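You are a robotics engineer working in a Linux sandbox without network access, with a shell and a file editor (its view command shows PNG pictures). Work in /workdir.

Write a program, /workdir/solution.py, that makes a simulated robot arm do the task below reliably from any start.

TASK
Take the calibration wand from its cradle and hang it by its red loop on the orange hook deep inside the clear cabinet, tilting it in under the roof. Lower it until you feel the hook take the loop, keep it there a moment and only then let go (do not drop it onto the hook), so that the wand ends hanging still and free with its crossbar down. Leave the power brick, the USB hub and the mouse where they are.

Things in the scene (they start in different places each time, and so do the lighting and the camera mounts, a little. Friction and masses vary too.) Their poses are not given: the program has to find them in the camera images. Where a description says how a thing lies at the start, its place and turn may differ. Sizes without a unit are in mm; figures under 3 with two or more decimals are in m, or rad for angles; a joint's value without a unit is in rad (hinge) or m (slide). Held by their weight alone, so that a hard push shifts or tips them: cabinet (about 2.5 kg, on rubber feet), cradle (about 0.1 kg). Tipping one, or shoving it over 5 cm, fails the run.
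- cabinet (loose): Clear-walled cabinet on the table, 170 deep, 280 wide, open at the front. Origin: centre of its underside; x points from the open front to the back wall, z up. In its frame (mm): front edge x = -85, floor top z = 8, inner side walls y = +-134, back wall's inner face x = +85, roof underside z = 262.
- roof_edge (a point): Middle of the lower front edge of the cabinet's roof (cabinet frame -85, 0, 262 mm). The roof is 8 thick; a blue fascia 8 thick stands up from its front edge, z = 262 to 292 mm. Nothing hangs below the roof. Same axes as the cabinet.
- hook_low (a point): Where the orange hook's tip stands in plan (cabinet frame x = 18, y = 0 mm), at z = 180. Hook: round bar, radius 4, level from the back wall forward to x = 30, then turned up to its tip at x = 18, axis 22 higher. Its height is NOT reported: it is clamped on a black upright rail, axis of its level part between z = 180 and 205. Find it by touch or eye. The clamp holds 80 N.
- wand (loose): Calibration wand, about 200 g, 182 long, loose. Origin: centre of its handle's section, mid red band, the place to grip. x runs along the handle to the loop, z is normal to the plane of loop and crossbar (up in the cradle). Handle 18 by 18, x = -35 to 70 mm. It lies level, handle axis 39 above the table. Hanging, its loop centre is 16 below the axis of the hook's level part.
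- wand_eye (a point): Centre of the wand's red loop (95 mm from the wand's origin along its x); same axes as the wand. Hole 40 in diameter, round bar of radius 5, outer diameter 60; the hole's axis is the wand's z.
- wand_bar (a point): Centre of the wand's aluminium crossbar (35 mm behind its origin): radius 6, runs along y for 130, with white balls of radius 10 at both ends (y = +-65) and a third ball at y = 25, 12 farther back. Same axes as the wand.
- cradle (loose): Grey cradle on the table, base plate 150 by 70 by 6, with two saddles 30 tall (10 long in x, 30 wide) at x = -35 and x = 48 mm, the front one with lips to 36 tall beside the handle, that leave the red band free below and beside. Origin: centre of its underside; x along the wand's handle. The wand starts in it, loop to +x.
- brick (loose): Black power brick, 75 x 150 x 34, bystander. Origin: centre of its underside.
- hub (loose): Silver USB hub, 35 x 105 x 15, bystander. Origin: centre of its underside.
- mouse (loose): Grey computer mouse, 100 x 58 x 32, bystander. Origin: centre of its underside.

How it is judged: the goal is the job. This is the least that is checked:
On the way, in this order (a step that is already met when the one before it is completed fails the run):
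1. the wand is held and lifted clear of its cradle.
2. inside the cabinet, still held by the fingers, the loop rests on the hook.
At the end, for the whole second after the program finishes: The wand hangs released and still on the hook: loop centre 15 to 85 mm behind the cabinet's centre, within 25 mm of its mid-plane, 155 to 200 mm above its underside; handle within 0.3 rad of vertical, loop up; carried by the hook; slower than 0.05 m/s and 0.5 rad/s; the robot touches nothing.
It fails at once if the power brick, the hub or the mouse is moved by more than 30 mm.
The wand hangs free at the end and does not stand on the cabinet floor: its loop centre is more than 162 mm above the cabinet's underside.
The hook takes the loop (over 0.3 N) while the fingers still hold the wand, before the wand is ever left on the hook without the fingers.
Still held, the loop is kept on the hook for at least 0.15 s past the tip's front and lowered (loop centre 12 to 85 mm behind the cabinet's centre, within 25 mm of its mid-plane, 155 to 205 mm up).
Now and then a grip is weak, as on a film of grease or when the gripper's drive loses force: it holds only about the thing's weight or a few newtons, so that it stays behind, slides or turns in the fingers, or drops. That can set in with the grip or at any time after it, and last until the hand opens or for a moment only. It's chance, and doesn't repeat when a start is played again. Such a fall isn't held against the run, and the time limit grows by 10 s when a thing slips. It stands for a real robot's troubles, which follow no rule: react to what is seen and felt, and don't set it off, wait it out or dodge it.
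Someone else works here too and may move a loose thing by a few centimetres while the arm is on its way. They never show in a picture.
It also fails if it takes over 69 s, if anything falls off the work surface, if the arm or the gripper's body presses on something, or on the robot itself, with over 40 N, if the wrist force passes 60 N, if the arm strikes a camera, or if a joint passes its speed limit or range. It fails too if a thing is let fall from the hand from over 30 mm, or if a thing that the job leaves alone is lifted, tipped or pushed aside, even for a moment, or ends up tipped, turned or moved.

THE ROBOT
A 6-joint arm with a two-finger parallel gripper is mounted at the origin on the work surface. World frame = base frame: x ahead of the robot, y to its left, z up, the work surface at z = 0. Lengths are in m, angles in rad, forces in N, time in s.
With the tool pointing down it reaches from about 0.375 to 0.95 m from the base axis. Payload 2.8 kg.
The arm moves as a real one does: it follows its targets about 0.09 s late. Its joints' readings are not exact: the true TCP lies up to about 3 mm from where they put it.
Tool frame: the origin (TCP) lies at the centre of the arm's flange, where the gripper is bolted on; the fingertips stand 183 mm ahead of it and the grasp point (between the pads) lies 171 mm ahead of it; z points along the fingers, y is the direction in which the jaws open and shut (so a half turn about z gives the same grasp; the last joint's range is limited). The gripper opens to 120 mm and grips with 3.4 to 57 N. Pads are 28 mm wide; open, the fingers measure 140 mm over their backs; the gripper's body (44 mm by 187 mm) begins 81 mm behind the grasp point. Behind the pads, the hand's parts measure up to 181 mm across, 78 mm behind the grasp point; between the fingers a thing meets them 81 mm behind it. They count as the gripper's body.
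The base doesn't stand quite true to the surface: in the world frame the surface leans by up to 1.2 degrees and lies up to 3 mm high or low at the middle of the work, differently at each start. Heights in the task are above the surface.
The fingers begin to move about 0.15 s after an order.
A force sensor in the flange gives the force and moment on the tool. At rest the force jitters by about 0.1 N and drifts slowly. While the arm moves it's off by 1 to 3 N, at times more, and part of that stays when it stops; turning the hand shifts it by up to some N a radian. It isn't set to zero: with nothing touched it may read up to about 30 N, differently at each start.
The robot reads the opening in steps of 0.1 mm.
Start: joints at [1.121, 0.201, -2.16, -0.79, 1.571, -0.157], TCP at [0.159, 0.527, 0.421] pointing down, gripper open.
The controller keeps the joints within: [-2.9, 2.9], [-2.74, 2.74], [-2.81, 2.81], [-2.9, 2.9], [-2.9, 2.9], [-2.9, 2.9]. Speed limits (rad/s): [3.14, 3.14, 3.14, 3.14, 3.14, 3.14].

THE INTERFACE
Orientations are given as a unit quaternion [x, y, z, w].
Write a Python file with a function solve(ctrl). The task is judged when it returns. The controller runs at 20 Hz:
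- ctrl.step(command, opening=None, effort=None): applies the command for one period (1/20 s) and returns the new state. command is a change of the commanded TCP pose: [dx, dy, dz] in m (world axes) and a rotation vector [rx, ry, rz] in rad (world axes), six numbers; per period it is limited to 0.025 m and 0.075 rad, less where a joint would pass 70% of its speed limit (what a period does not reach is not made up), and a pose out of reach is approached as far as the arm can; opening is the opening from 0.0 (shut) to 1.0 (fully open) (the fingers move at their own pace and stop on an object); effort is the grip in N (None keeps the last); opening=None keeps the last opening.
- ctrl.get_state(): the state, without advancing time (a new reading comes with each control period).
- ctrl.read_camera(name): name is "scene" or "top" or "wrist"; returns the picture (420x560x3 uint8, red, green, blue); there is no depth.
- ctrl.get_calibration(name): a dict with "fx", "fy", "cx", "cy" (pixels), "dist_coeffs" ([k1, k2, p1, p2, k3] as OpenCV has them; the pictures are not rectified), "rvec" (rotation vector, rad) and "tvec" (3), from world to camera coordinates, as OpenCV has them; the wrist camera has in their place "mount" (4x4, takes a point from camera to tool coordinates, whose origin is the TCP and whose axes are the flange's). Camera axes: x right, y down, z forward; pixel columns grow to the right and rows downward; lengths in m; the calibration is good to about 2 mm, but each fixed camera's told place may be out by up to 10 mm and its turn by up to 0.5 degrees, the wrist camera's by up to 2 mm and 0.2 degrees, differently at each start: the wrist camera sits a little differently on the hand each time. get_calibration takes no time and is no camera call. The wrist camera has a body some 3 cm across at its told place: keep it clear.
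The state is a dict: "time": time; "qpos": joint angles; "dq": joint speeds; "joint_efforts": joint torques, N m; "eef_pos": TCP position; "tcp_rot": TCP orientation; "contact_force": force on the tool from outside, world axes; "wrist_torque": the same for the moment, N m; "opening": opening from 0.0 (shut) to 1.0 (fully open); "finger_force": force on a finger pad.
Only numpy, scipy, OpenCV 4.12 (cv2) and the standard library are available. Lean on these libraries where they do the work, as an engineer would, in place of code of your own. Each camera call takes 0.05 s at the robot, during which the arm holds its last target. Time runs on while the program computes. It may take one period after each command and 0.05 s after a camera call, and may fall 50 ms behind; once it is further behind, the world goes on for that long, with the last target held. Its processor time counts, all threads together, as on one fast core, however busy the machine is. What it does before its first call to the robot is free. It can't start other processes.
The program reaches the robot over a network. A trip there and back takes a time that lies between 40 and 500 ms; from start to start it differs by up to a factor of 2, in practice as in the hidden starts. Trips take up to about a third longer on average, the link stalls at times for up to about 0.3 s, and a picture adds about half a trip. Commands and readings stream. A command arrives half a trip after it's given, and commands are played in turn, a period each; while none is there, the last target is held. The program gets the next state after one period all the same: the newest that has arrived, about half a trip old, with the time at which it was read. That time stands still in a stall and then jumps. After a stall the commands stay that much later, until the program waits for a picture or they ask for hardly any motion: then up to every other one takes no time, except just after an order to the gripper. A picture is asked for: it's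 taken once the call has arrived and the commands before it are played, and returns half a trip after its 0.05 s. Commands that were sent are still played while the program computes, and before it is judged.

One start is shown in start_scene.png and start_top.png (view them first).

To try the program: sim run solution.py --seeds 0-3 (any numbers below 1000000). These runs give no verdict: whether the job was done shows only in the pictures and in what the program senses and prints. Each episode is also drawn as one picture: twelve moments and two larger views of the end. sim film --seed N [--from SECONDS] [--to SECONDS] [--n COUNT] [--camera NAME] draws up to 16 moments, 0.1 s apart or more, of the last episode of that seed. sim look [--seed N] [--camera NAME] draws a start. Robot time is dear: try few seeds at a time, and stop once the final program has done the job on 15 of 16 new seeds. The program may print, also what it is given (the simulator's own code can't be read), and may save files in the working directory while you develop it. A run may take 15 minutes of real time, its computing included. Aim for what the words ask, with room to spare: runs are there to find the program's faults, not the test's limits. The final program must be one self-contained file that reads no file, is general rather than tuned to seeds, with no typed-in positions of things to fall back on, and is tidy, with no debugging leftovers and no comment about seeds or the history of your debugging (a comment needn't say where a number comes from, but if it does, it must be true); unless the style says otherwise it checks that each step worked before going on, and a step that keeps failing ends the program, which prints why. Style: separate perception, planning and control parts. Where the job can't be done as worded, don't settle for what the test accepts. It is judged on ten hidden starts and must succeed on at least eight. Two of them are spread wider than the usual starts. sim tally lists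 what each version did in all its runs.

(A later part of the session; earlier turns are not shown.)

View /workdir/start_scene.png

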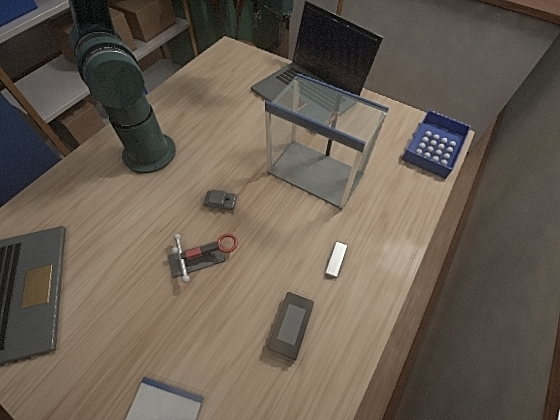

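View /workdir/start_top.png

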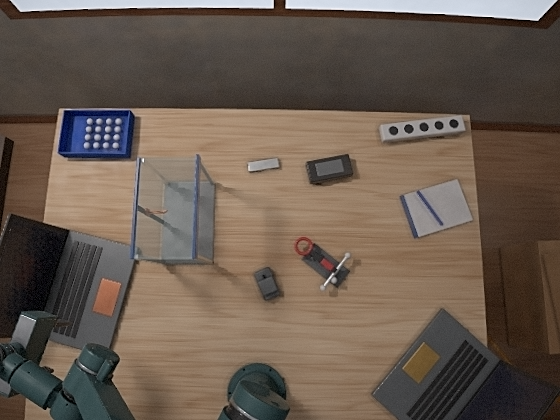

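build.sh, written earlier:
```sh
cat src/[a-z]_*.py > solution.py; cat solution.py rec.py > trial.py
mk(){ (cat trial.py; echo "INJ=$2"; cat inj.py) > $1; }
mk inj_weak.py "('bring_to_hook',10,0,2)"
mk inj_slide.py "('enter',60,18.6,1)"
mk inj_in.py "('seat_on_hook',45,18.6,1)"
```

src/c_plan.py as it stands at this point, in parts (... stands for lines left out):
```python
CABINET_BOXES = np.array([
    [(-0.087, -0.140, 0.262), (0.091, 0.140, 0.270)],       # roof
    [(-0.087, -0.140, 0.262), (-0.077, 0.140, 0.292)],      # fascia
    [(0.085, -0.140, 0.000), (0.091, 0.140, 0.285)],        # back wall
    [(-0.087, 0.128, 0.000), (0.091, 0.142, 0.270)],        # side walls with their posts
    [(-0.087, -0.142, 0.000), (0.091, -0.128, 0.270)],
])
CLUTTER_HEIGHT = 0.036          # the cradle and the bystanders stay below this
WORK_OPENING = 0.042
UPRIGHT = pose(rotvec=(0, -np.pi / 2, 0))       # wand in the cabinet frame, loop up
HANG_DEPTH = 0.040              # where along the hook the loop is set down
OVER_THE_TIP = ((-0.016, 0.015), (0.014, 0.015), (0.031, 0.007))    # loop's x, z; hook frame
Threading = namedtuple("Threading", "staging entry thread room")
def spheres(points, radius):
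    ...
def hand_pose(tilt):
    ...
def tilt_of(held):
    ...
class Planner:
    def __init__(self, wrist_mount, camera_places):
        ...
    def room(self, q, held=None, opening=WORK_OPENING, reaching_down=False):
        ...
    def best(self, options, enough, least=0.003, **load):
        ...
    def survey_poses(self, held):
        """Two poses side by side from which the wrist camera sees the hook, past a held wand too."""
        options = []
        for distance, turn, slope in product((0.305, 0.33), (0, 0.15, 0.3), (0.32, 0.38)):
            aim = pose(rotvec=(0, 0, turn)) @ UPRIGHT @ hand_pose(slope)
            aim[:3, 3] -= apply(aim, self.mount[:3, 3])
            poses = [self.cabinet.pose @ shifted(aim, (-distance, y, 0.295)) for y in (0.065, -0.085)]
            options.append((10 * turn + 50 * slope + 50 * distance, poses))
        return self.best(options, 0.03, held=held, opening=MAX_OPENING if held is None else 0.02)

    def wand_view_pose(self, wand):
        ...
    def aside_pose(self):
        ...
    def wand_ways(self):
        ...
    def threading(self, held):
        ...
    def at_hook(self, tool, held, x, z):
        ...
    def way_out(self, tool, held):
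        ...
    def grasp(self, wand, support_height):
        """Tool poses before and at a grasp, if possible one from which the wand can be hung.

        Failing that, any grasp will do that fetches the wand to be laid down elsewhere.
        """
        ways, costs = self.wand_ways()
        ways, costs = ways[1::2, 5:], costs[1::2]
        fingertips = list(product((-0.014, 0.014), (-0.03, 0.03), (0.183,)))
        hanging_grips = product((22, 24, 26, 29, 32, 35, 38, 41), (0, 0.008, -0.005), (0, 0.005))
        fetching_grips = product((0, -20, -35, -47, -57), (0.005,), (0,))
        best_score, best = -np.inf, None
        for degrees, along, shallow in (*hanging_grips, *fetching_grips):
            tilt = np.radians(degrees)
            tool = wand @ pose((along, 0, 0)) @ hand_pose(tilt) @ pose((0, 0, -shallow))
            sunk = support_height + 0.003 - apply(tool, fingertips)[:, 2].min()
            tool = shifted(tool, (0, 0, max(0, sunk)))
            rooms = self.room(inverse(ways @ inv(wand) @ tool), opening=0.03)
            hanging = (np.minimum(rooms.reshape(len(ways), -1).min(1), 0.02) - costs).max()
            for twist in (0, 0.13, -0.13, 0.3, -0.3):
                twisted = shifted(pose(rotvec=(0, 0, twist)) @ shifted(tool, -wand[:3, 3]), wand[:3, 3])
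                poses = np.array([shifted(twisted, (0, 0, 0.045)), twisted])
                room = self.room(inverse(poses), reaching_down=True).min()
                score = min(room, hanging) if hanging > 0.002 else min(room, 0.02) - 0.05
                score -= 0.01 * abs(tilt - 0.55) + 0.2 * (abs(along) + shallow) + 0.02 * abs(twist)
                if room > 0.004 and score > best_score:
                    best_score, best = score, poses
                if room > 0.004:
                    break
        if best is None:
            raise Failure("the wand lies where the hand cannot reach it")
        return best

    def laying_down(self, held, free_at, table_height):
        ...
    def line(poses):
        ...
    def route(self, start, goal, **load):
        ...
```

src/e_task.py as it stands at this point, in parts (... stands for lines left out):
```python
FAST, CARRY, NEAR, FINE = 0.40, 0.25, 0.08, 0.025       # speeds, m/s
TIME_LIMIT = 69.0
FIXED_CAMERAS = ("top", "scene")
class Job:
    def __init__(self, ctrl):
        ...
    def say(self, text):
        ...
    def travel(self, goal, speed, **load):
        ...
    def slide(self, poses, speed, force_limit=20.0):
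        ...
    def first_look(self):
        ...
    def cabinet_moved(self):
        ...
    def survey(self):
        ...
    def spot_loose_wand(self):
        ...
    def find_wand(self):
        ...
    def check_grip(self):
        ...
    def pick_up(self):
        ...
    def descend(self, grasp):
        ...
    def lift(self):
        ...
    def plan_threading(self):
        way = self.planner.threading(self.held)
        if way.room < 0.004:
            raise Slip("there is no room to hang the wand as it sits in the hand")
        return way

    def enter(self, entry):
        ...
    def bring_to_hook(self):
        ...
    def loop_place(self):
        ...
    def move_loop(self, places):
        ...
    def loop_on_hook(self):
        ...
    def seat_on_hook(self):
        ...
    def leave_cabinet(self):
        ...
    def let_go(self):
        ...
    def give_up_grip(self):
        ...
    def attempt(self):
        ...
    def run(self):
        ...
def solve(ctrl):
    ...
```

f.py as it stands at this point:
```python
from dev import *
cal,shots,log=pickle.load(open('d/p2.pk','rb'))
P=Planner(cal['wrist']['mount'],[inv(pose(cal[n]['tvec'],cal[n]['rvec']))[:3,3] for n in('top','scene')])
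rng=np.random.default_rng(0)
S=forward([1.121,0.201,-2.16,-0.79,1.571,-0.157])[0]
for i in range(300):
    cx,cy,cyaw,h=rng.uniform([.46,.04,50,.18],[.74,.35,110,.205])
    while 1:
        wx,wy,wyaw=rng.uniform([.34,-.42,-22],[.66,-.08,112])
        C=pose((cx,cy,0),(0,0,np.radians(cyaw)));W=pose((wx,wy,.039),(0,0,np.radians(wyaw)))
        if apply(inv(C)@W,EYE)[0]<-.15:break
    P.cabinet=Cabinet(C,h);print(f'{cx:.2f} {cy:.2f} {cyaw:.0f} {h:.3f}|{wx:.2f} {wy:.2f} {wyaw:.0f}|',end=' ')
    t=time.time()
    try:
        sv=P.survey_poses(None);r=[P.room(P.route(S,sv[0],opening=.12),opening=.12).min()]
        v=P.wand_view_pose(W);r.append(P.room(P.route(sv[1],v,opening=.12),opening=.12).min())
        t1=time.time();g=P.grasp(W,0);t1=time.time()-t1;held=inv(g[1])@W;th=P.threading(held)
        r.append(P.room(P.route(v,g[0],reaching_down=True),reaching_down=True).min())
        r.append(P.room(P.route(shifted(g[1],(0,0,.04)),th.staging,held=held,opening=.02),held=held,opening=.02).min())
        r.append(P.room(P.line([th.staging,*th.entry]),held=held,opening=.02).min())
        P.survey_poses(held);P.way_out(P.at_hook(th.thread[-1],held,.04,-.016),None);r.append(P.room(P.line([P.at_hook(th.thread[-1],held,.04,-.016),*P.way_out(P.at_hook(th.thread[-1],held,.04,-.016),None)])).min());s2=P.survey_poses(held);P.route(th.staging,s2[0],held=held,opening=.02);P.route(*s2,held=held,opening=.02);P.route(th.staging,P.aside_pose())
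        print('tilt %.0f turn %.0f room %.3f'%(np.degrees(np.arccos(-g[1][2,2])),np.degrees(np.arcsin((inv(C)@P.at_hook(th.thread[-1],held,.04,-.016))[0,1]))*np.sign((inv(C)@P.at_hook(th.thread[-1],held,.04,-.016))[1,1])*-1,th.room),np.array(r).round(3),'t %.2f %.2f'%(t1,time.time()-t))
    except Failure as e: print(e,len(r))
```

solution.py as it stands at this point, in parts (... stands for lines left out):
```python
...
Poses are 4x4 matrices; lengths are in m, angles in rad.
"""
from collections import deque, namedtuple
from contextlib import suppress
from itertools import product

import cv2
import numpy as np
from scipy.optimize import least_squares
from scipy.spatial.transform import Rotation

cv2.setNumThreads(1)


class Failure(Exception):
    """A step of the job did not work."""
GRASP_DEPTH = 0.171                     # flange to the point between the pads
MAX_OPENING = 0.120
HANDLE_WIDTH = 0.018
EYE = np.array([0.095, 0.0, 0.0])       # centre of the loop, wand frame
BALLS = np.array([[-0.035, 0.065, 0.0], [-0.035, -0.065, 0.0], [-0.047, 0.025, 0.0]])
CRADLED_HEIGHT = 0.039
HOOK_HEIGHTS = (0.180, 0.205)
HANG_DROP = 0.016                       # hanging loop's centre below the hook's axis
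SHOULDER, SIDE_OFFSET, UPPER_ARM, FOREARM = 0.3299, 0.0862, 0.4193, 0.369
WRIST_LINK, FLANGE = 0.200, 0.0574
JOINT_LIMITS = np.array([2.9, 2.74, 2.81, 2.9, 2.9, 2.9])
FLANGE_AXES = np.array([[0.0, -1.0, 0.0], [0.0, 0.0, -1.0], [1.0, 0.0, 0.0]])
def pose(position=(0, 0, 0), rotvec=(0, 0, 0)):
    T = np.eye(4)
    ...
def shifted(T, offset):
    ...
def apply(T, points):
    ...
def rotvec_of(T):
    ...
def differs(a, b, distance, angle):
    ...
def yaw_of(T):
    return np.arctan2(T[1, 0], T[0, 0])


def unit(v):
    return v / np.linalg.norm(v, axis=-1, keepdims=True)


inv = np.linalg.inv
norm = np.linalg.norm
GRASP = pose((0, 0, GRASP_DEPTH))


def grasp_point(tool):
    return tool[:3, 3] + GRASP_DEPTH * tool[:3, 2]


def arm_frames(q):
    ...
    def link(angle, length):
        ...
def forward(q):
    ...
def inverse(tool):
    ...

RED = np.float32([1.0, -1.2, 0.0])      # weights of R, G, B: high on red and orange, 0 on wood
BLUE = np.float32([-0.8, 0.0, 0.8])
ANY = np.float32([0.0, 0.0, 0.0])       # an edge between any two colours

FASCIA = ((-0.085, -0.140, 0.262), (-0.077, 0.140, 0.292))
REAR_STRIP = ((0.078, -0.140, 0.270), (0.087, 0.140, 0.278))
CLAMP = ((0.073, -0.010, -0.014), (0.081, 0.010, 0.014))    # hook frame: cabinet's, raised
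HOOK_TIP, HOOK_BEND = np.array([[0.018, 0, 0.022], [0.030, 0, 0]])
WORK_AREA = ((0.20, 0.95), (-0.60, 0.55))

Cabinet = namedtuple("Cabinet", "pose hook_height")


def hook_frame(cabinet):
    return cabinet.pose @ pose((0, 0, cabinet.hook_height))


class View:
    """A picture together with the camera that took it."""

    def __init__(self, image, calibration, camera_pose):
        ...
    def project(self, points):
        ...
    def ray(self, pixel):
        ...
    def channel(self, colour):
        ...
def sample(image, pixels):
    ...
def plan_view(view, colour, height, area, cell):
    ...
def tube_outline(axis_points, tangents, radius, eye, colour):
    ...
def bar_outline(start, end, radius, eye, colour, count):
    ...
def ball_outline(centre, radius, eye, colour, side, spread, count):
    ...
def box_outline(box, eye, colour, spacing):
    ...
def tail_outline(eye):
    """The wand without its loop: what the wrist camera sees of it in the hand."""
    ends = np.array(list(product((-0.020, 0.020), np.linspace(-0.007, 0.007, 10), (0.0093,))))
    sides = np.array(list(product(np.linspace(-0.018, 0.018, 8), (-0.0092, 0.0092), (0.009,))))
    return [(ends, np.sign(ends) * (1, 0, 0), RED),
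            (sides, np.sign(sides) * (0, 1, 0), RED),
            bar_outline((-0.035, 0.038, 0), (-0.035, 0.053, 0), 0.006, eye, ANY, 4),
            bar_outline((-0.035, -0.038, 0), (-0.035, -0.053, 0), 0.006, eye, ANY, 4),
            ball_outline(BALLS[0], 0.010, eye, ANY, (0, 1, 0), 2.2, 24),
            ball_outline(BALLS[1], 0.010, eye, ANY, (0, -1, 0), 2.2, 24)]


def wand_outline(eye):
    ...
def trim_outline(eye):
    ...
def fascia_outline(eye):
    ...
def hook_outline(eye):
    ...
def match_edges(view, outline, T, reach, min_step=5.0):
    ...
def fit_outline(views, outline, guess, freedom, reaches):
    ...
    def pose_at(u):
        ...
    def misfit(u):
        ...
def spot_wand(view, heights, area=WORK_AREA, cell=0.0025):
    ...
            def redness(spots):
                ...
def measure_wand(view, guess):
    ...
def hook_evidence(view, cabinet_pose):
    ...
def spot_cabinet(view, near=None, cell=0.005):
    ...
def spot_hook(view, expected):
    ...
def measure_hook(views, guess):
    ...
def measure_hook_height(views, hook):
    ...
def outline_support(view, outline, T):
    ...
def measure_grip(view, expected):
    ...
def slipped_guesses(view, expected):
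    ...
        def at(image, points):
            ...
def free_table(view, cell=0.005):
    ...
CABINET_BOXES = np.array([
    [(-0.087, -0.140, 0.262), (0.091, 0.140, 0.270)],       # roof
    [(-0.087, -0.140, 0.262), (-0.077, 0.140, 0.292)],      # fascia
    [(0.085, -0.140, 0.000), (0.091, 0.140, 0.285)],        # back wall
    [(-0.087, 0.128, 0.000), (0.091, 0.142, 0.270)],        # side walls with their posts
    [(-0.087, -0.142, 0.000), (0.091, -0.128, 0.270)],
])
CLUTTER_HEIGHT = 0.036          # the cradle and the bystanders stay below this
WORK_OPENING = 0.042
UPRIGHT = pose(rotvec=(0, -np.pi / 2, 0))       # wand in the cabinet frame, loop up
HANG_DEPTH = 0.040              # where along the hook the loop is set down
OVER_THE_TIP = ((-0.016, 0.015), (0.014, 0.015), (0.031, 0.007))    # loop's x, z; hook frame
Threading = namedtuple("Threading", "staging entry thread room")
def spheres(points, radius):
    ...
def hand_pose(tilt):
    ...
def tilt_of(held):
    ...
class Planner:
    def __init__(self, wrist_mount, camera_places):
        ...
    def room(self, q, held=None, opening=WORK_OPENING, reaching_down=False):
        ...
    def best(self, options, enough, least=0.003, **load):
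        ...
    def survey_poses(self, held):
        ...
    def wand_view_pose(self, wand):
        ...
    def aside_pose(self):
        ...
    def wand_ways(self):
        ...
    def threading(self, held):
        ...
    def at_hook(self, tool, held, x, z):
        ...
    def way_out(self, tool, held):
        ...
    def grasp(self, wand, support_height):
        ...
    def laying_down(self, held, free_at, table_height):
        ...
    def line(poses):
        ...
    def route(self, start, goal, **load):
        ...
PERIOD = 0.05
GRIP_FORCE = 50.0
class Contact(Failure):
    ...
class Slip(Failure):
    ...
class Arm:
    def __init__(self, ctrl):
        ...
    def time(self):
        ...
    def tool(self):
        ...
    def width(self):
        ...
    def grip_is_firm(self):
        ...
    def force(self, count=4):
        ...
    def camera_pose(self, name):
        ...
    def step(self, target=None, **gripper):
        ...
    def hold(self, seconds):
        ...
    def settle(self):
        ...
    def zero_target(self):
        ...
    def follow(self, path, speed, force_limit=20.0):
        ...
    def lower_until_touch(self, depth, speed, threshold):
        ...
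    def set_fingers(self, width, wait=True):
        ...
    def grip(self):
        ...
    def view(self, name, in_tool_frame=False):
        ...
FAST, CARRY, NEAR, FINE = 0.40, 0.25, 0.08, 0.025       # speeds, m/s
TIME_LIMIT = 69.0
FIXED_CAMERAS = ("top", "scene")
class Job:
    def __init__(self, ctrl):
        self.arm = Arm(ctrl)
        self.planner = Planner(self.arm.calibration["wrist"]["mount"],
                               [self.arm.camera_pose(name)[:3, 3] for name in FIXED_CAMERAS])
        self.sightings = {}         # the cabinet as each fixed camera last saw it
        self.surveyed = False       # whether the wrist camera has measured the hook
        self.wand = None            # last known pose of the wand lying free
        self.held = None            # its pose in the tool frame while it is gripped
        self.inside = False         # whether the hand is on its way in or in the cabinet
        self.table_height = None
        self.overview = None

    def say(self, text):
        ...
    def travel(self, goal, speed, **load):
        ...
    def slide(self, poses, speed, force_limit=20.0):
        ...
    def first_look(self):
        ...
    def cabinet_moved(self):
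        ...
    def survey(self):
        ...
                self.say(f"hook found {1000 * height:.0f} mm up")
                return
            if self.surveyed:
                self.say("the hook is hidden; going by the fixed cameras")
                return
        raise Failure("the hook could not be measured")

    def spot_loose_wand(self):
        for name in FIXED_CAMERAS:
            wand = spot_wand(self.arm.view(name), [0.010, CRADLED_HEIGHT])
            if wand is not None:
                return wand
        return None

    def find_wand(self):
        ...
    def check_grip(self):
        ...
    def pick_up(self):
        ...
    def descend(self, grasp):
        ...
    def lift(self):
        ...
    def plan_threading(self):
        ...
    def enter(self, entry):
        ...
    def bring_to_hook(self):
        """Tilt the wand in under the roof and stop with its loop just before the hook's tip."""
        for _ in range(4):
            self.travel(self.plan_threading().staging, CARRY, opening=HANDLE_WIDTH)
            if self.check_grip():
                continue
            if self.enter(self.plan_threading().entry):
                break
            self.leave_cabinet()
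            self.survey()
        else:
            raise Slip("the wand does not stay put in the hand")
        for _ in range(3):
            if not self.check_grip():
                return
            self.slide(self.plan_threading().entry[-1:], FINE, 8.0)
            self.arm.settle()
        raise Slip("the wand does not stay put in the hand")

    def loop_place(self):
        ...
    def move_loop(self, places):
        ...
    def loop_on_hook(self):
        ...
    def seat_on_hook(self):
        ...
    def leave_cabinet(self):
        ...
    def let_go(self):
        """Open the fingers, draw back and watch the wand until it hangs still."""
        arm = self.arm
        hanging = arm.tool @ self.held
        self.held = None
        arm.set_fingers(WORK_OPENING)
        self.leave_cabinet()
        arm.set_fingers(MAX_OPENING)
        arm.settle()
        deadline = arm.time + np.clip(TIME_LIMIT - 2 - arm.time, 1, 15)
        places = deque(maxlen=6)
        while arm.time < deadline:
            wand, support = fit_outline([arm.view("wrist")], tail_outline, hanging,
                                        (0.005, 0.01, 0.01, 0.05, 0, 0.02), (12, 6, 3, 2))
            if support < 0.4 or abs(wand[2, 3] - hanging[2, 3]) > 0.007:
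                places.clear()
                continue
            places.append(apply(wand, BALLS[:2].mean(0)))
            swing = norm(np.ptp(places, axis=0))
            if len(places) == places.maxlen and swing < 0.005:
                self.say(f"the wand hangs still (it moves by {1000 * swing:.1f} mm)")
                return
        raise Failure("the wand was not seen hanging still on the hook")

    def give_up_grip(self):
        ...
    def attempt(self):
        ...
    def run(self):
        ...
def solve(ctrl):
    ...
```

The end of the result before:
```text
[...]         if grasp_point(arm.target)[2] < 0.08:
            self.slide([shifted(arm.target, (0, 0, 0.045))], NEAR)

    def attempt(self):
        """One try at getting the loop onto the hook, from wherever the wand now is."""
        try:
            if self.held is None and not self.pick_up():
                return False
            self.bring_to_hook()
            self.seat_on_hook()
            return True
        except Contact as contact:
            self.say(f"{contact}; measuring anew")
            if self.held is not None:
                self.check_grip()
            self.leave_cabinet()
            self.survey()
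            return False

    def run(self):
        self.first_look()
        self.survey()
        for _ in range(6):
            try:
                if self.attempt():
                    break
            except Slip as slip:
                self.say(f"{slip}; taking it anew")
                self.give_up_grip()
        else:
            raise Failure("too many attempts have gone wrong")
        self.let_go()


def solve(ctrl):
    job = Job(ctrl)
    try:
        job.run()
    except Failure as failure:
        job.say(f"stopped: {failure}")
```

```bash
cd /workdir; python3 - <<'E'
s=open('src/c_plan.py').read()
a=s.index("        for distance, turn, slope in product((0.305");b=s.index("        return self.best(options, 0.03, held=held, opening=MAX")
s=s[:a]+'''        for distance, turn, slope in product((0.305, 0.33, 0.28), (0, 0.15, -0.15, 0.3, -0.3, 0.45),
                                             (0.32, 0.38, 0.5)):
            aim = pose(rotvec=(0, 0, turn)) @ UPRIGHT @ hand_pose(slope)
            aim[:3, 3] -= apply(aim, self.mount[:3, 3])
            poses = [self.cabinet.pose @ shifted(aim, (-distance, y - 0.25 * turn, 0.295))
                     for y in (0.07, -0.08)]
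            options.append((10 * abs(turn) + 50 * slope + 50 * abs(distance - 0.305), poses))
'''+s[b:]
s=s.replace("(0, 0.008, -0.005), (0, 0.005))","(0, 0.006, 0.012, -0.005), (0, 0.005))")
s=s.replace("if hanging > 0.002 else","if hanging > 0 else")
open('src/c_plan.py','w').write(s)
s=open('src/e_task.py').read()
s=s.replace("way.room < 0.004","way.room < 0")
open('src/e_task.py','w').write(s)
s=open('f.py').read()
s=s.replace("    t=time.time()\n","    t=time.time();r=[]\n");open('f.py','w').write(s)
E
OMP_NUM_THREADS=1 python3 f.py > f.out; grep -v tilt f.out; grep tilt f.out | awk '{for(i=1;i<=NF;i++) if($i=="room" && $(i+1)<0.009) print}'; grep tilt f.out | awk -F'[' '{split($2,a," "); if (a[1]<0.02||a[2]<0.02||a[3]<0.012||a[4]<0.012) print}'; cat src/c_plan.py
```

```text
0.46 0.15 55 0.196|0.43 -0.18 104| no pose with room for the arm 5
0.50 0.31 54 0.190|0.48 -0.25 109| no pose with room for the arm 5
0.52 0.20 51 0.184|0.41 -0.23 -20| no pose with room for the arm 5
0.52 0.23 51 0.183|0.39 -0.30 -20| no pose with room for the arm 5
0.49 0.28 51 0.186|0.62 -0.30 103| no pose with room for the arm 0
0.49 0.22 56 0.184|0.60 -0.34 -14| no pose with room for the arm 5
0.46 0.28 50 0.195|0.53 -0.38 57| no pose with room for the arm 0
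0.46 0.05 109 0.186|0.35 -0.21 52| no pose with room for the arm 5
0.48 0.22 50 0.198|0.46 -0.33 105| no pose with room for the arm 5
0.47 0.23 51 0.190|0.44 -0.39 83| no pose with room for the arm 5
0.47 0.30 58 0.183|0.55 -0.35 83| no pose with room for the arm 5
0.69 0.04 101 0.181|0.57 -0.36 94| tilt 22 turn 4 room 0.008 [0.037 0.037 0.117 0.03  0.009 0.008] t 0.08 0.18
0.48 0.21 60 0.200|0.35 -0.29 41| tilt 35 turn 11 room 0.006 [0.032 0.041 0.1   0.022 0.014 0.006] t 0.08 0.28
0.73 0.18 107 0.181|0.36 -0.41 67| tilt 24 turn 8 room 0.008 [0.037 0.037 0.115 0.03  0.009 0.008] t 0.08 0.20
0.67 0.14 101 0.180|0.54 -0.32 62| tilt 22 turn 8 room 0.007 [0.043 0.043 0.117 0.03  0.008 0.007] t 0.08 0.19
0.55 0.23 106 0.182|0.51 -0.34 72| tilt 24 turn -4 room 0.008 [0.04  0.043 0.115 0.03  0.01  0.008] t 0.08 0.21
0.71 0.12 110 0.181|0.38 -0.26 74| tilt 22 turn 4 room 0.008 [0.036 0.034 0.083 0.03  0.009 0.008] t 0.08 0.20
0.52 0.31 51 0.185|0.65 -0.22 -4| tilt 41 turn 11 room 0.005 [0.017 0.029 0.094 0.017 0.013 0.005] t 0.09 0.56
0.46 0.06 51 0.194|0.59 -0.40 21| tilt 32 turn 11 room 0.006 [0.036 0.039 0.103 0.025 0.015 0.006] t 0.08 0.20
0.68 0.31 68 0.181|0.63 -0.22 -16| tilt 38 turn 11 room 0.005 [0.04  0.043 0.097 0.025 0.008 0.005] t 0.15 0.24
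0.53 0.07 105 0.180|0.45 -0.37 41| tilt 22 turn 4 room 0.008 [0.043 0.043 0.101 0.03  0.008 0.008] t 0.08 0.19
0.58 0.21 57 0.190|0.34 -0.17 92| tilt 35 turn -0 room 0.014 [0.032 0.028 0.01  0.01  0.018 0.014] t 0.12 0.21
0.62 0.08 94 0.187|0.50 -0.11 -10| tilt 22 turn -0 room 0.011 [0.043 0.033 0.009 0.009 0.015 0.011] t 0.16 0.27
0.54 0.22 89 0.185|0.35 -0.08 88| tilt 38 turn 0 room 0.019 [0.043 0.043 0.014 0.011 0.012 0.019] t 0.09 0.34
0.52 0.31 51 0.185|0.65 -0.22 -4| tilt 41 turn 11 room 0.005 [0.017 0.029 0.094 0.017 0.013 0.005] t 0.09 0.56
0.59 0.27 77 0.196|0.34 -0.16 107| tilt 24 turn -0 room 0.012 [0.043 0.031 0.007 0.007 0.02  0.012] t 0.17 0.34
0.68 0.14 107 0.205|0.53 -0.11 26| tilt 22 turn 4 room 0.012 [0.037 0.033 0.01  0.01  0.013 0.012] t 0.11 0.21

# ======================================================================================
# Planning: the robot as spheres, the cabinet as boxes, and searches for the most room
# ======================================================================================

CABINET_BOXES = np.array([
    [(-0.087, -0.140, 0.262), (0.091, 0.140, 0.270)],       # roof
    [(-0.087, -0.140, 0.262), (-0.077, 0.140, 0.292)],      # fascia
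    [(0.085, -0.140, 0.000), (0.091, 0.140, 0.285)],        # back wall
    [(-0.087, 0.128, 0.000), (0.091, 0.142, 0.270)],        # side walls with their posts
    [(-0.087, -0.142, 0.000), (0.091, -0.128, 0.270)],
])
CLUTTER_HEIGHT = 0.036          # the cradle and the bystanders stay below this
WORK_OPENING = 0.042
UPRIGHT = pose(rotvec=(0, -np.pi / 2, 0))       # wand in the cabinet frame, loop up
HANG_DEPTH = 0.040              # where along the hook the loop is set down
OVER_THE_TIP = ((-0.016, 0.015), (0.014, 0.015), (0.031, 0.007))    # loop's x, z; hook frame

Threading = namedtuple("Threading", "staging entry thread room")


def spheres(points, radius):
    points = np.reshape(points, (-1, 3))
    return np.c_[points, np.full(len(points), radius)]


def hand_pose(tilt):
    """Tool in the wand frame: leaning over the loop, the wrist camera on the crossbar's side.

    With the wand upright the hand then slopes down by `tilt`, which keeps the wrist off
    the table, and the camera lies underneath, away from the roof.
    """
    return pose(rotvec=(0, np.pi + tilt, 0)) @ inv(GRASP)


def tilt_of(held):
    """The hand's tilt, as in hand_pose, for a wand pose in the tool frame."""
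    return np.arctan2(-held[2, 0], -held[0, 0])


class Planner:
    def __init__(self, wrist_mount, camera_places):
        self.mount = wrist_mount
        self.camera_places = np.array(camera_places)
        self.cabinet = None
        self.body = np.vstack([
            spheres(list(product((-0.011, 0.011), np.linspace(-0.082, 0.082, 7),
                                 (0.011, 0.045, 0.081))), 0.015),
            spheres([(0, 0, z) for z in (-0.01, -0.035, -0.06, -0.085)], 0.034),
            spheres(wrist_mount[:3, 3], 0.020)])
        self.wand = np.vstack([
            spheres(np.vstack([BALLS, BALLS * (1, -1, 1)]), 0.010),
            spheres([(x, 0, 0) for x in (-0.03, 0, 0.03, 0.06)], 0.012),
            spheres([EYE + 0.025 * np.array([np.cos(a), np.sin(a), 0])
                     for a in np.arange(8) * np.pi / 4], 0.005)])

    def room(self, q, held=None, opening=WORK_OPENING, reaching_down=False):
        """Least clearance for each joint row; negative in collision or out of range.

        `reaching_down` lets the fingers and the wand go below the clutter's height.
        """
        valid = (abs(q) < JOINT_LIMITS - 0.04).all(1) & (q[:, 4] > 0.3)
        elbow, forearm_end, wrist1, wrist2, tool = arm_frames(np.where(valid[:, None], q, 0))
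        tips = spheres(list(product((-0.007, 0.007), (-opening / 2 - 0.004, opening / 2 + 0.004),
                                    (0.11, 0.135, 0.155, 0.176))), 0.010)
        if held is not None:
            tips = np.vstack([tips, np.c_[apply(held, self.wand[:, :3]), self.wand[:, 3]]])
        hand = np.vstack([self.body, tips])
        arm = [np.linspace(elbow, forearm_end, 5, axis=1), wrist1[:, None],
               np.linspace(wrist1, wrist2, 5, axis=1)[:, 1:]]
        centres = np.concatenate(
            arm + [hand[:, :3] @ tool[:, :3, :3].transpose(0, 2, 1) + tool[:, None, :3, 3]], axis=1)
        radii = np.r_[0.07, 0.05, 0.05, 0.05, 0.05, 0.040, [0.034] * 4, hand[:, 3]]
        above = centres[..., 2] - radii - CLUTTER_HEIGHT - self.cabinet.pose[2, 3]
        if reaching_down:
            above = above[:, :-len(tips)]
        local = apply(inv(self.cabinet.pose), centres)[:, :, None]
        outside = np.maximum(np.maximum(CABINET_BOXES[:, 0] - local, local - CABINET_BOXES[:, 1]), 0)
        beside = np.sqrt(np.einsum("nsbi,nsbi->nsb", outside, outside).min(2)) - radii
        post = np.hypot(centres[:, 5:, 0], centres[:, 5:, 1]) - radii[5:] - 0.12
        cameras = norm(centres[:, :14, None] - self.camera_places, axis=3).min(2) - 0.15
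        return np.where(valid, np.hstack([above, beside, post, cameras]).min(1), -1.0)

    def best(self, options, enough, least=0.003, **load):
        """Of (cost, tool poses) options, the cheapest with enough room, or else the roomiest."""
        tools = np.array([option[1] for option in options])
        room = self.room(inverse(tools), **load).reshape(len(options), -1).min(1)
        costs = np.array([option[0] for option in options])
        pick = np.argmax(np.minimum(room, enough) - 0.001 * costs)
        if room[pick] < least:
            raise Failure("no pose with room for the arm")
        return tools[pick]

    def survey_poses(self, held):
        """Two poses side by side from which the wrist camera sees the hook, past a held wand too."""
        options = []
        for distance, turn, slope in product((0.305, 0.33, 0.28), (0, 0.15, -0.15, 0.3, -0.3, 0.45),
                                             (0.32, 0.38, 0.5)):
            aim = pose(rotvec=(0, 0, turn)) @ UPRIGHT @ hand_pose(slope)
            aim[:3, 3] -= apply(aim, self.mount[:3, 3])
            poses = [self.cabinet.pose @ shifted(aim, (-distance, y - 0.25 * turn, 0.295))
                     for y in (0.07, -0.08)]
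            options.append((10 * abs(turn) + 50 * slope + 50 * abs(distance - 0.305), poses))
        return self.best(options, 0.03, held=held, opening=MAX_OPENING if held is None else 0.02)

    def wand_view_pose(self, wand):
        """A pose from which the wrist camera sees the whole wand: from above, or else aslant."""
        middle = apply(wand, (0.02, 0, 0))
        aims = [(5 * abs(turn) - 5 * tilt, pose(rotvec=(0, 0, yaw_of(wand) + turn)) @ hand_pose(tilt))
                for tilt, turn in product((0.3, 0.1), (0, 0.35, -0.35))]
        aims += [(6 - 5 * tilt, pose(rotvec=(0, 0, yaw_of(self.cabinet.pose))) @ hand_pose(tilt))
                 for tilt in (0.2, -0.1, -0.4, -0.6)]
        options = []
        for (cost, aim), distance in product(aims, (0.27, 0.32, 0.40)):
            camera = aim @ self.mount
            options.append((cost + 30 * distance,
                            [shifted(aim, middle - distance * camera[:3, 2] - camera[:3, 3])]))
        return self.best(options, 0.03, opening=MAX_OPENING)[0]

    def aside_pose(self):
        """A pose high up and off to the side, from which the arm hides little of the table."""
        centre = self.cabinet.pose[:3, 3]
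        return pose((*centre[:2] + 0.1 * self.cabinet.pose[:2, 0], 0.42), (0, 0, yaw_of(self.cabinet.pose) + 0.5)) @ hand_pose(0)

    def wand_ways(self):
        """Candidate wand poses from in front of the cabinet to the loop's seat, with their costs.

        The wand goes in under the roof leaning forward and rights itself on the way.
        """
        hook = hook_frame(self.cabinet)
        entry = 0.212 - self.cabinet.hook_height
        ways, costs = [], []
        for turn, lean in product(np.radians((0, 4, -4, 8, -8, 11)), (0.12, 0)):
            stops = [(-0.150, entry + 0.05, 0.3), (-0.105, entry, 0.3), (-0.060, entry, 0.2),
                     *[(x, z, share * lean) for (x, z), share in zip(OVER_THE_TIP, (1, 1, 0.5))],
                     (HANG_DEPTH, -0.003, 0), (HANG_DEPTH, -HANG_DROP, 0)]
            ways.append([hook @ pose((x, 0.3 * turn * min(x, 0), z), (0, 0, turn))
                         @ pose(rotvec=(0, forward_lean, 0)) @ UPRIGHT @ pose(-EYE)
                         for x, z, forward_lean in stops])
            costs.append(0.02 * abs(turn) - 0.01 * lean)
        return np.array(ways), np.array(costs)

    def threading(self, held):
        """The way onto the hook that leaves most room, for the wand as it sits in the hand."""
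        ways, costs = self.wand_ways()
        tools = ways @ inv(held)
        rooms = self.room(inverse(tools), opening=0.03).reshape(len(ways), -1).min(1)
        scores = np.minimum(rooms, 0.02) - costs
        way = tools[scores.argmax()]
        return Threading(way[0], way[1:4], way[4:7], rooms[scores.argmax()])

    def at_hook(self, tool, held, x, z):
        """The tool pose, at the present heading, that has the wand upright, its loop at (x, z)."""
        hook = hook_frame(self.cabinet)
        jaws = (inv(hook) @ tool)[:3, 1]
        heading = pose((x, 0, z), (0, 0, np.arctan2(-jaws[0], jaws[1])))
        return hook @ heading @ UPRIGHT @ pose(-EYE) @ inv(held)

    def way_out(self, tool, held):
        """Tool poses that leave the cabinet, rising as far as the roof allows."""
        back = -self.cabinet.pose[:3, 0]
        depth = max(0.06, apply(inv(self.cabinet.pose), grasp_point(tool))[0] + 0.15)
        options = [(abs(rise - (0.02 if held is None else 0.06)) * 50,
                    [shifted(tool, u * depth * back + (0, 0, rise * v))
                     for u, v in ((0.25, 0.05), (0.45, 0.4), (0.7, 0.8), (1, 1))])
                   for rise in (0, 0.02, 0.04, 0.06)]
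        return self.best(options, 0.012, least=-0.01, held=held)

    def grasp(self, wand, support_height):
        """Tool poses before and at a grasp, if possible one from which the wand can be hung.

        Failing that, any grasp will do that fetches the wand to be laid down elsewhere.
        """
        ways, costs = self.wand_ways()
        ways, costs = ways[1::2, 5:], costs[1::2]
        fingertips = list(product((-0.014, 0.014), (-0.03, 0.03), (0.183,)))
        hanging_grips = product((22, 24, 26, 29, 32, 35, 38, 41), (0, 0.006, 0.012, -0.005), (0, 0.005))
        fetching_grips = product((0, -20, -35, -47, -57), (0.005,), (0,))
        best_score, best = -np.inf, None
        for degrees, along, shallow in (*hanging_grips, *fetching_grips):
            tilt = np.radians(degrees)
            tool = wand @ pose((along, 0, 0)) @ hand_pose(tilt) @ pose((0, 0, -shallow))
            sunk = support_height + 0.003 - apply(tool, fingertips)[:, 2].min()
            tool = shifted(tool, (0, 0, max(0, sunk)))
            rooms = self.room(inverse(ways @ inv(wand) @ tool), opening=0.03)
            hanging = (np.minimum(rooms.reshape(len(ways), -1).min(1), 0.02) - costs).max()
            for twist in (0, 0.13, -0.13, 0.3, -0.3):
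                twisted = shifted(pose(rotvec=(0, 0, twist)) @ shifted(tool, -wand[:3, 3]), wand[:3, 3])
                poses = np.array([shifted(twisted, (0, 0, 0.045)), twisted])
                room = self.room(inverse(poses), reaching_down=True).min()
                score = min(room, hanging) if hanging > 0 else min(room, 0.02) - 0.05
                score -= 0.01 * abs(tilt - 0.55) + 0.2 * (abs(along) + shallow) + 0.02 * abs(twist)
                if room > 0.004 and score > best_score:
                    best_score, best = score, poses
                if room > 0.004:
                    break
        if best is None:
            raise Failure("the wand lies where the hand cannot reach it")
        return best

    def laying_down(self, held, free_at, table_height):
        """Tool poses that lay the wand on a free part of the table, drawing it out flat."""
        tilt = np.clip(tilt_of(held), -1.0, 0.8)
        hand = hand_pose(tilt)
        footprint = np.array([(x, y, 0) for x in np.arange(-0.14, 0.141, 0.02)
                              for y in ((-0.08, -0.04, 0, 0.04, 0.08) if x < 0 else (-0.03, 0, 0.03))])
        lowest = min(apply(hand @ held, self.wand[:, :3])[:, 2].min() - 0.010, -0.018)
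        places = [pose((x, y, table_height), (0, 0, yaw_of(self.cabinet.pose) + turn))
                  for x, y, turn in product(np.arange(0.38, 0.71, 0.03), np.arange(-0.45, 0.11, 0.03),
                                            (0, -0.5))]
        margins = free_at(np.array([apply(place, footprint) for place in places])).min(1)
        options = [(-400 * min(margins[i], 0.05),
                    [places[i] @ pose((x, 0, z)) @ hand
                     for x, z in ((-0.07, 0.16), (0, 0.012 - lowest), (0, 0.012))])
                   for i in np.argsort(-margins)[:100]]
        return self.best(options, 0.02, least=-0.02, held=held, reaching_down=True)

    @staticmethod
    def line(poses):
        """Joint rows along straight lines of the grasp point through the poses."""
        tools = [poses[0]]
        for start, end in zip(poses, poses[1:]):
            change = inv(start @ GRASP) @ end @ GRASP
            offset, turn = change[:3, 3], rotvec_of(change)
            count = int(max(norm(offset) / 0.015, norm(turn) / 0.06)) + 1
            tools += [start @ GRASP @ pose(u * offset, u * turn) @ inv(GRASP)
                      for u in np.arange(1, count + 1) / count]
        return inverse(tools)

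    def route(self, start, goal, **load):
        """Joint rows for a free move: direct if there is room, or else by way of a detour."""
        ends = self.room(inverse([start, goal]), **load)
        away = -self.cabinet.pose[:3, 0]
        detours = [back * away + (0, 0, up)
                   for back, up in ((0, 0), (0, 0.06), (0.06, 0.03), (0.07, 0.1), (0, 0.16), (0.12, 0.2),
                                    (0.14, 0.03), (0, 0.3))]
        best_slack, best = -np.inf, None
        for first, last in sorted(product(detours, detours), key=lambda d: norm(d[0]) + norm(d[1])):
            leave, arrive = self.line([start, shifted(start, first)]), self.line([shifted(goal, last), goal])
            if not np.isfinite(np.r_[leave, arrive]).all():
                continue
            count = int(abs(arrive[0] - leave[-1]).max() / 0.07) + 2
            path = np.vstack([leave, np.linspace(leave[-1], arrive[0], count), arrive])
            points = (forward(path) @ GRASP)[:, :3, 3]
            travel = np.r_[0, np.cumsum(norm(np.diff(points, axis=0), axis=1))]
            wanted = np.minimum(0.04, np.minimum(ends[0] + 0.1 * travel,
                                                 ends[1] + 0.1 * (travel[-1] - travel)) - 0.004)
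            slack = (self.room(path, **load) - wanted).min()
            if slack > best_slack:
                best_slack, best = slack, path
            if slack >= 0:
                break
        if best_slack < -0.02:
            raise Failure("no free way for the arm")
        return best
```

```bash
cd /workdir; python3 - <<'E'
s=open('src/c_plan.py').read()
a=s.index("    def aside_pose");b=s.index("    def wand_ways")
s=s[:a]+'''    def aside_pose(self):
        """A pose above the cabinet, from which the hand hides none of the table in front of it."""
        return self.cabinet.pose @ pose((0.05, 0, 0.42), (0, 0, 0.5)) @ hand_pose(0)

'''+s[b:]
s=s.replace("return self.best(options, 0.03, held=held, opening=MAX_OPENING if","return self.best(options, 0.05, held=held, opening=MAX_OPENING if")
s=s.replace("wanted = np.minimum(0.04,","wanted = np.minimum(0.055,").replace("if best_slack < -0.02:","if best_slack < -0.02:")
s=s.replace('''            leave, arrive = self.line([start, shifted(start, first)]), self.line([shifted(goal, last), goal])
''','''            leave = self.line([start, shifted(start, first)])
            arrive = self.line([shifted(goal, last), goal])
''')
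s=s.replace('''        self.wand = np.vstack([
            spheres(np.vstack([BALLS''','''        self.wand = np.vstack([       # with the third ball on both sides, as either face may be up
            spheres(np.vstack([BALLS''')
s=s.replace("        post = np.hypot","        base = np.hypot").replace("beside, post, cameras","beside, base, cameras")
s=s.replace('''        ways, costs = ways[1::2, 5:], costs[1::2]
''','''        ways, costs = ways[1::2, 5:], costs[1::2]       # the deepest poses, without a lean
''')
open('src/c_plan.py','w').write(s)
s=open('src/a_geom.py').read()
s=s.replace("inv = np.linalg.inv\nnorm = np.linalg.norm\n","").replace("import numpy as np\n","import numpy as np\nfrom numpy.linalg import inv, norm\n").replace("np.linalg.norm(v","norm(v")
open('src/a_geom.py','w').write(s)
s=open('src/b_perc.py').read()
s=s.replace("CLAMP = ((0.073, -0.010, -0.014), (0.081, 0.010, 0.014))    # hook frame: cabinet's, raised","CLAMP = ((0.073, -0.010, -0.014), (0.081, 0.010, 0.014))    # this and the next: hook frame")
s=s.replace('''def hook_frame(cabinet):
''','''def hook_frame(cabinet):
    """The cabinet's frame raised to the axis of the hook's level part."""
''')
s=s.replace('''    ends = np.array(list(product((-0.020''','''    # ends and sides of the red band's upper face
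    ends = np.array(list(product((-0.020''')
open('src/b_perc.py','w').write(s)
s=open('src/e_task.py').read()
a=s.index("    def survey");b=s.index("    def spot_loose_wand")
s=s[:a]+'''    def look_at_hook(self):
        """The hook's frame and the two wrist views it was measured in; None if that failed."""
        opening = MAX_OPENING if self.held is None else HANDLE_WIDTH
        first, second = self.planner.survey_poses(self.held)
        self.travel(first, FAST if self.held is None else CARRY, opening=opening)
        self.cabinet_moved()
        views = [self.arm.view("wrist")]
        self.travel(second, CARRY, opening=opening)
        views.append(self.arm.view("wrist"))
        if self.cabinet_moved():
            return None, views
        return measure_hook(views, hook_frame(self.planner.cabinet)), views

    def place_cabinet(self, hook, height):
        self.planner.cabinet = Cabinet(shifted(hook, (0, 0, -height)), height)
        self.say(f"hook found {1000 * height:.0f} mm up")

    def survey(self):
        """Measure the hook's place and height."""
        for _ in range(3):
            hook, views = self.look_at_hook()
            if hook is not None:
                self.place_cabinet(hook, measure_hook_height(views, hook))
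                return
        raise Failure("the hook could not be measured")

    def survey_again(self):
        """Measure the hook's place anew; failing that, the fixed cameras' tracking stands."""
        hook = None
        with suppress(NoRoom):
            hook, _ = self.look_at_hook()
        if hook is None:
            self.say("no new view of the hook; going by the fixed cameras")
        else:
            self.place_cabinet(hook, self.planner.cabinet.hook_height)

'''+s[b:]
s=s.replace("        self.surveyed = False       # whether the wrist camera has measured the hook\n","")
s=s.replace("self.leave_cabinet()\n            self.survey()","self.leave_cabinet()\n            self.survey_again()")
s=s.replace("        self.overview = None\n","        self.overview = None        # the top picture taken before the arm was in the way\n")
s=s.replace('''        """The hook's frame and the two wrist views it was measured in; None if that failed."""''','''        """Take two wrist views; returns the hook's frame (None if not measured) and the views."""''')
open('src/e_task.py','w').write(s)
s=open('src/c_plan.py').read()
s=s.replace("raise Failure(","raise NoRoom(").replace('''def spheres(''','''class NoRoom(Failure):
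    """No pose or path was found that keeps clear of everything."""


def spheres(''')
open('src/c_plan.py','w').write(s)
E
sh build.sh; awk 'length>110{print FILENAME": "FNR": "length}' solution.py; python3 -m pyflakes solution.py 2>&1 | head; grep -n "survey()" solution.py; wc -l solution.py; OMP_NUM_THREADS=1 python3 f.py > f.out; grep -v tilt f.out;  sim run solution.py --seeds 100-107
```

```text
1254:        self.survey()
1272 solution.py
0.46 0.15 55 0.196|0.43 -0.18 104| no pose with room for the arm 5
0.50 0.31 54 0.190|0.48 -0.25 109| no pose with room for the arm 5
0.52 0.20 51 0.184|0.41 -0.23 -20| no pose with room for the arm 5
0.52 0.23 51 0.183|0.39 -0.30 -20| no pose with room for the arm 5
0.49 0.28 51 0.186|0.62 -0.30 103| no pose with room for the arm 0
0.49 0.22 56 0.184|0.60 -0.34 -14| no pose with room for the arm 5
0.46 0.28 50 0.195|0.53 -0.38 57| no pose with room for the arm 0
0.46 0.05 109 0.186|0.35 -0.21 52| no pose with room for the arm 5
0.48 0.22 50 0.198|0.46 -0.33 105| no pose with room for the arm 5
0.47 0.23 51 0.190|0.44 -0.39 83| no pose with room for the arm 5
0.47 0.30 58 0.183|0.55 -0.35 83| no pose with room for the arm 5
seed 100: ran (36.94 s, 0.5 s of it while the program computed)
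  peaks (forces smoothed over 0.04 s; joint_speed as a share of its limit): {'wrist_N': 5.82, 'joint_speed': 0.32}
  printed:
      7.1 s  hook found 202 mm up
     14.9 s  wand lifted
     17.8 s  the wand has slipped by 5 mm and 0.15 rad
     30.8 s  the hook has taken the loop (6.8 N)
     35.6 s  the wand hangs still (it moves by 1.1 mm)
seed 101: ran (36.18 s, 0.38 s of it while the program computed)
  peaks (forces smoothed over 0.04 s; joint_speed as a share of its limit): {'wrist_N': 7.32, 'joint_speed': 0.34}
  printed:
      7.2 s  hook found 185 mm up
     14.9 s  wand lifted
     29.8 s  the hook has taken the loop (8.6 N)
     34.8 s  the wand hangs still (it moves by 0.6 mm)
seed 102: ran (41.68 s, 0.47 s of it while the program computed)
  peaks (forces smoothed over 0.04 s; joint_speed as a share of its limit): {'wrist_N': 5.81, 'joint_speed': 0.41}; upsets: ['cabinet was moved 26 mm at 17.3 s']
  printed:
      7.1 s  hook found 198 mm up
     15.0 s  wand lifted
     18.2 s  the cabinet has moved
     22.1 s  hook found 198 mm up
     35.6 s  the hook has taken the loop (7.6 N)
     40.4 s  the wand hangs still (it moves by 0.7 mm)
seed 103: ran (45.07 s, 0.59 s of it while the program computed)
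  peaks (forces smoothed over 0.04 s; joint_speed as a share of its limit): {'wrist_N': 7.33, 'joint_speed': 0.4}; upsets: ['cabinet was moved 18 mm at 18.3 s']
  printed:
      7.7 s  hook found 201 mm up
     15.8 s  wand lifted
     19.1 s  the wand has slipped by 7 mm and 0.06 rad
     20.9 s  the cabinet has moved
     24.6 s  hook found 201 mm up
     38.7 s  the hook has taken the loop (9.6 N)
     43.7 s  the wand hangs still (it moves by 0.3 mm)
seed 104: ran (35.02 s, 0.38 s of it while the program computed)
  peaks (forces smoothed over 0.04 s; joint_speed as a share of its limit): {'wrist_N': 5.57, 'joint_speed': 0.37}
  printed:
      7.1 s  hook found 189 mm up
     14.6 s  wand lifted
     29.0 s  the hook has taken the loop (7.8 N)
     33.7 s  the wand hangs still (it moves by 0.9 mm)
seed 105: ran (45.44 s, 0.46 s of it while the program computed)
  peaks (forces smoothed over 0.04 s; joint_speed as a share of its limit): {'wrist_N': 6.28, 'joint_speed': 0.44}; upsets: ['cabinet was moved 29 mm at 19.0 s']
  printed:
      7.1 s  hook found 188 mm up
     15.1 s  wand lifted
     20.4 s  the cabinet has moved
     25.6 s  hook found 188 mm up
     39.2 s  the hook has taken the loop (7.3 N)
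     44.1 s  the wand hangs still (it moves by 0.5 mm)
seed 106: ran (35.76 s, 0.37 s of it while the program computed)
  peaks (forces smoothed over 0.04 s; joint_speed as a share of its limit): {'wrist_N': 6.43, 'joint_speed': 0.32}
  printed:
      7.3 s  hook found 205 mm up
     15.0 s  wand lifted
     29.6 s  the hook has taken the loop (8.3 N)
     34.4 s  the wand hangs still (it moves by 0.2 mm)
seed 107: ran (36.97 s, 0.37 s of it while the program computed)
  peaks (forces smoothed over 0.04 s; joint_speed as a share of its limit): {'wrist_N': 6.39, 'joint_speed': 0.36}
  printed:
      7.3 s  hook found 190 mm up
     14.9 s  wand lifted
     18.3 s  the wand has slipped by 2 mm and 0.03 rad
     30.8 s  the hook has taken the loop (8.6 N)
     35.6 s  the wand hangs still (it moves by 0.4 mm)
seed 100 drawn, picture: /workdir/pics/film_32_100.png
seed 101 drawn, picture: /workdir/pics/film_32_101.png
seed 102 drawn, picture: /workdir/pics/film_32_102.png
seed 103 drawn, picture: /workdir/pics/film_32_103.png
seed 104 drawn, picture: /workdir/pics/film_32_104.png
seed 105 drawn, picture: /workdir/pics/film_32_105.png
seed 106 drawn, picture: /workdir/pics/film_32_106.png
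seed 107 drawn, picture: /workdir/pics/film_32_107.png
8 run
```

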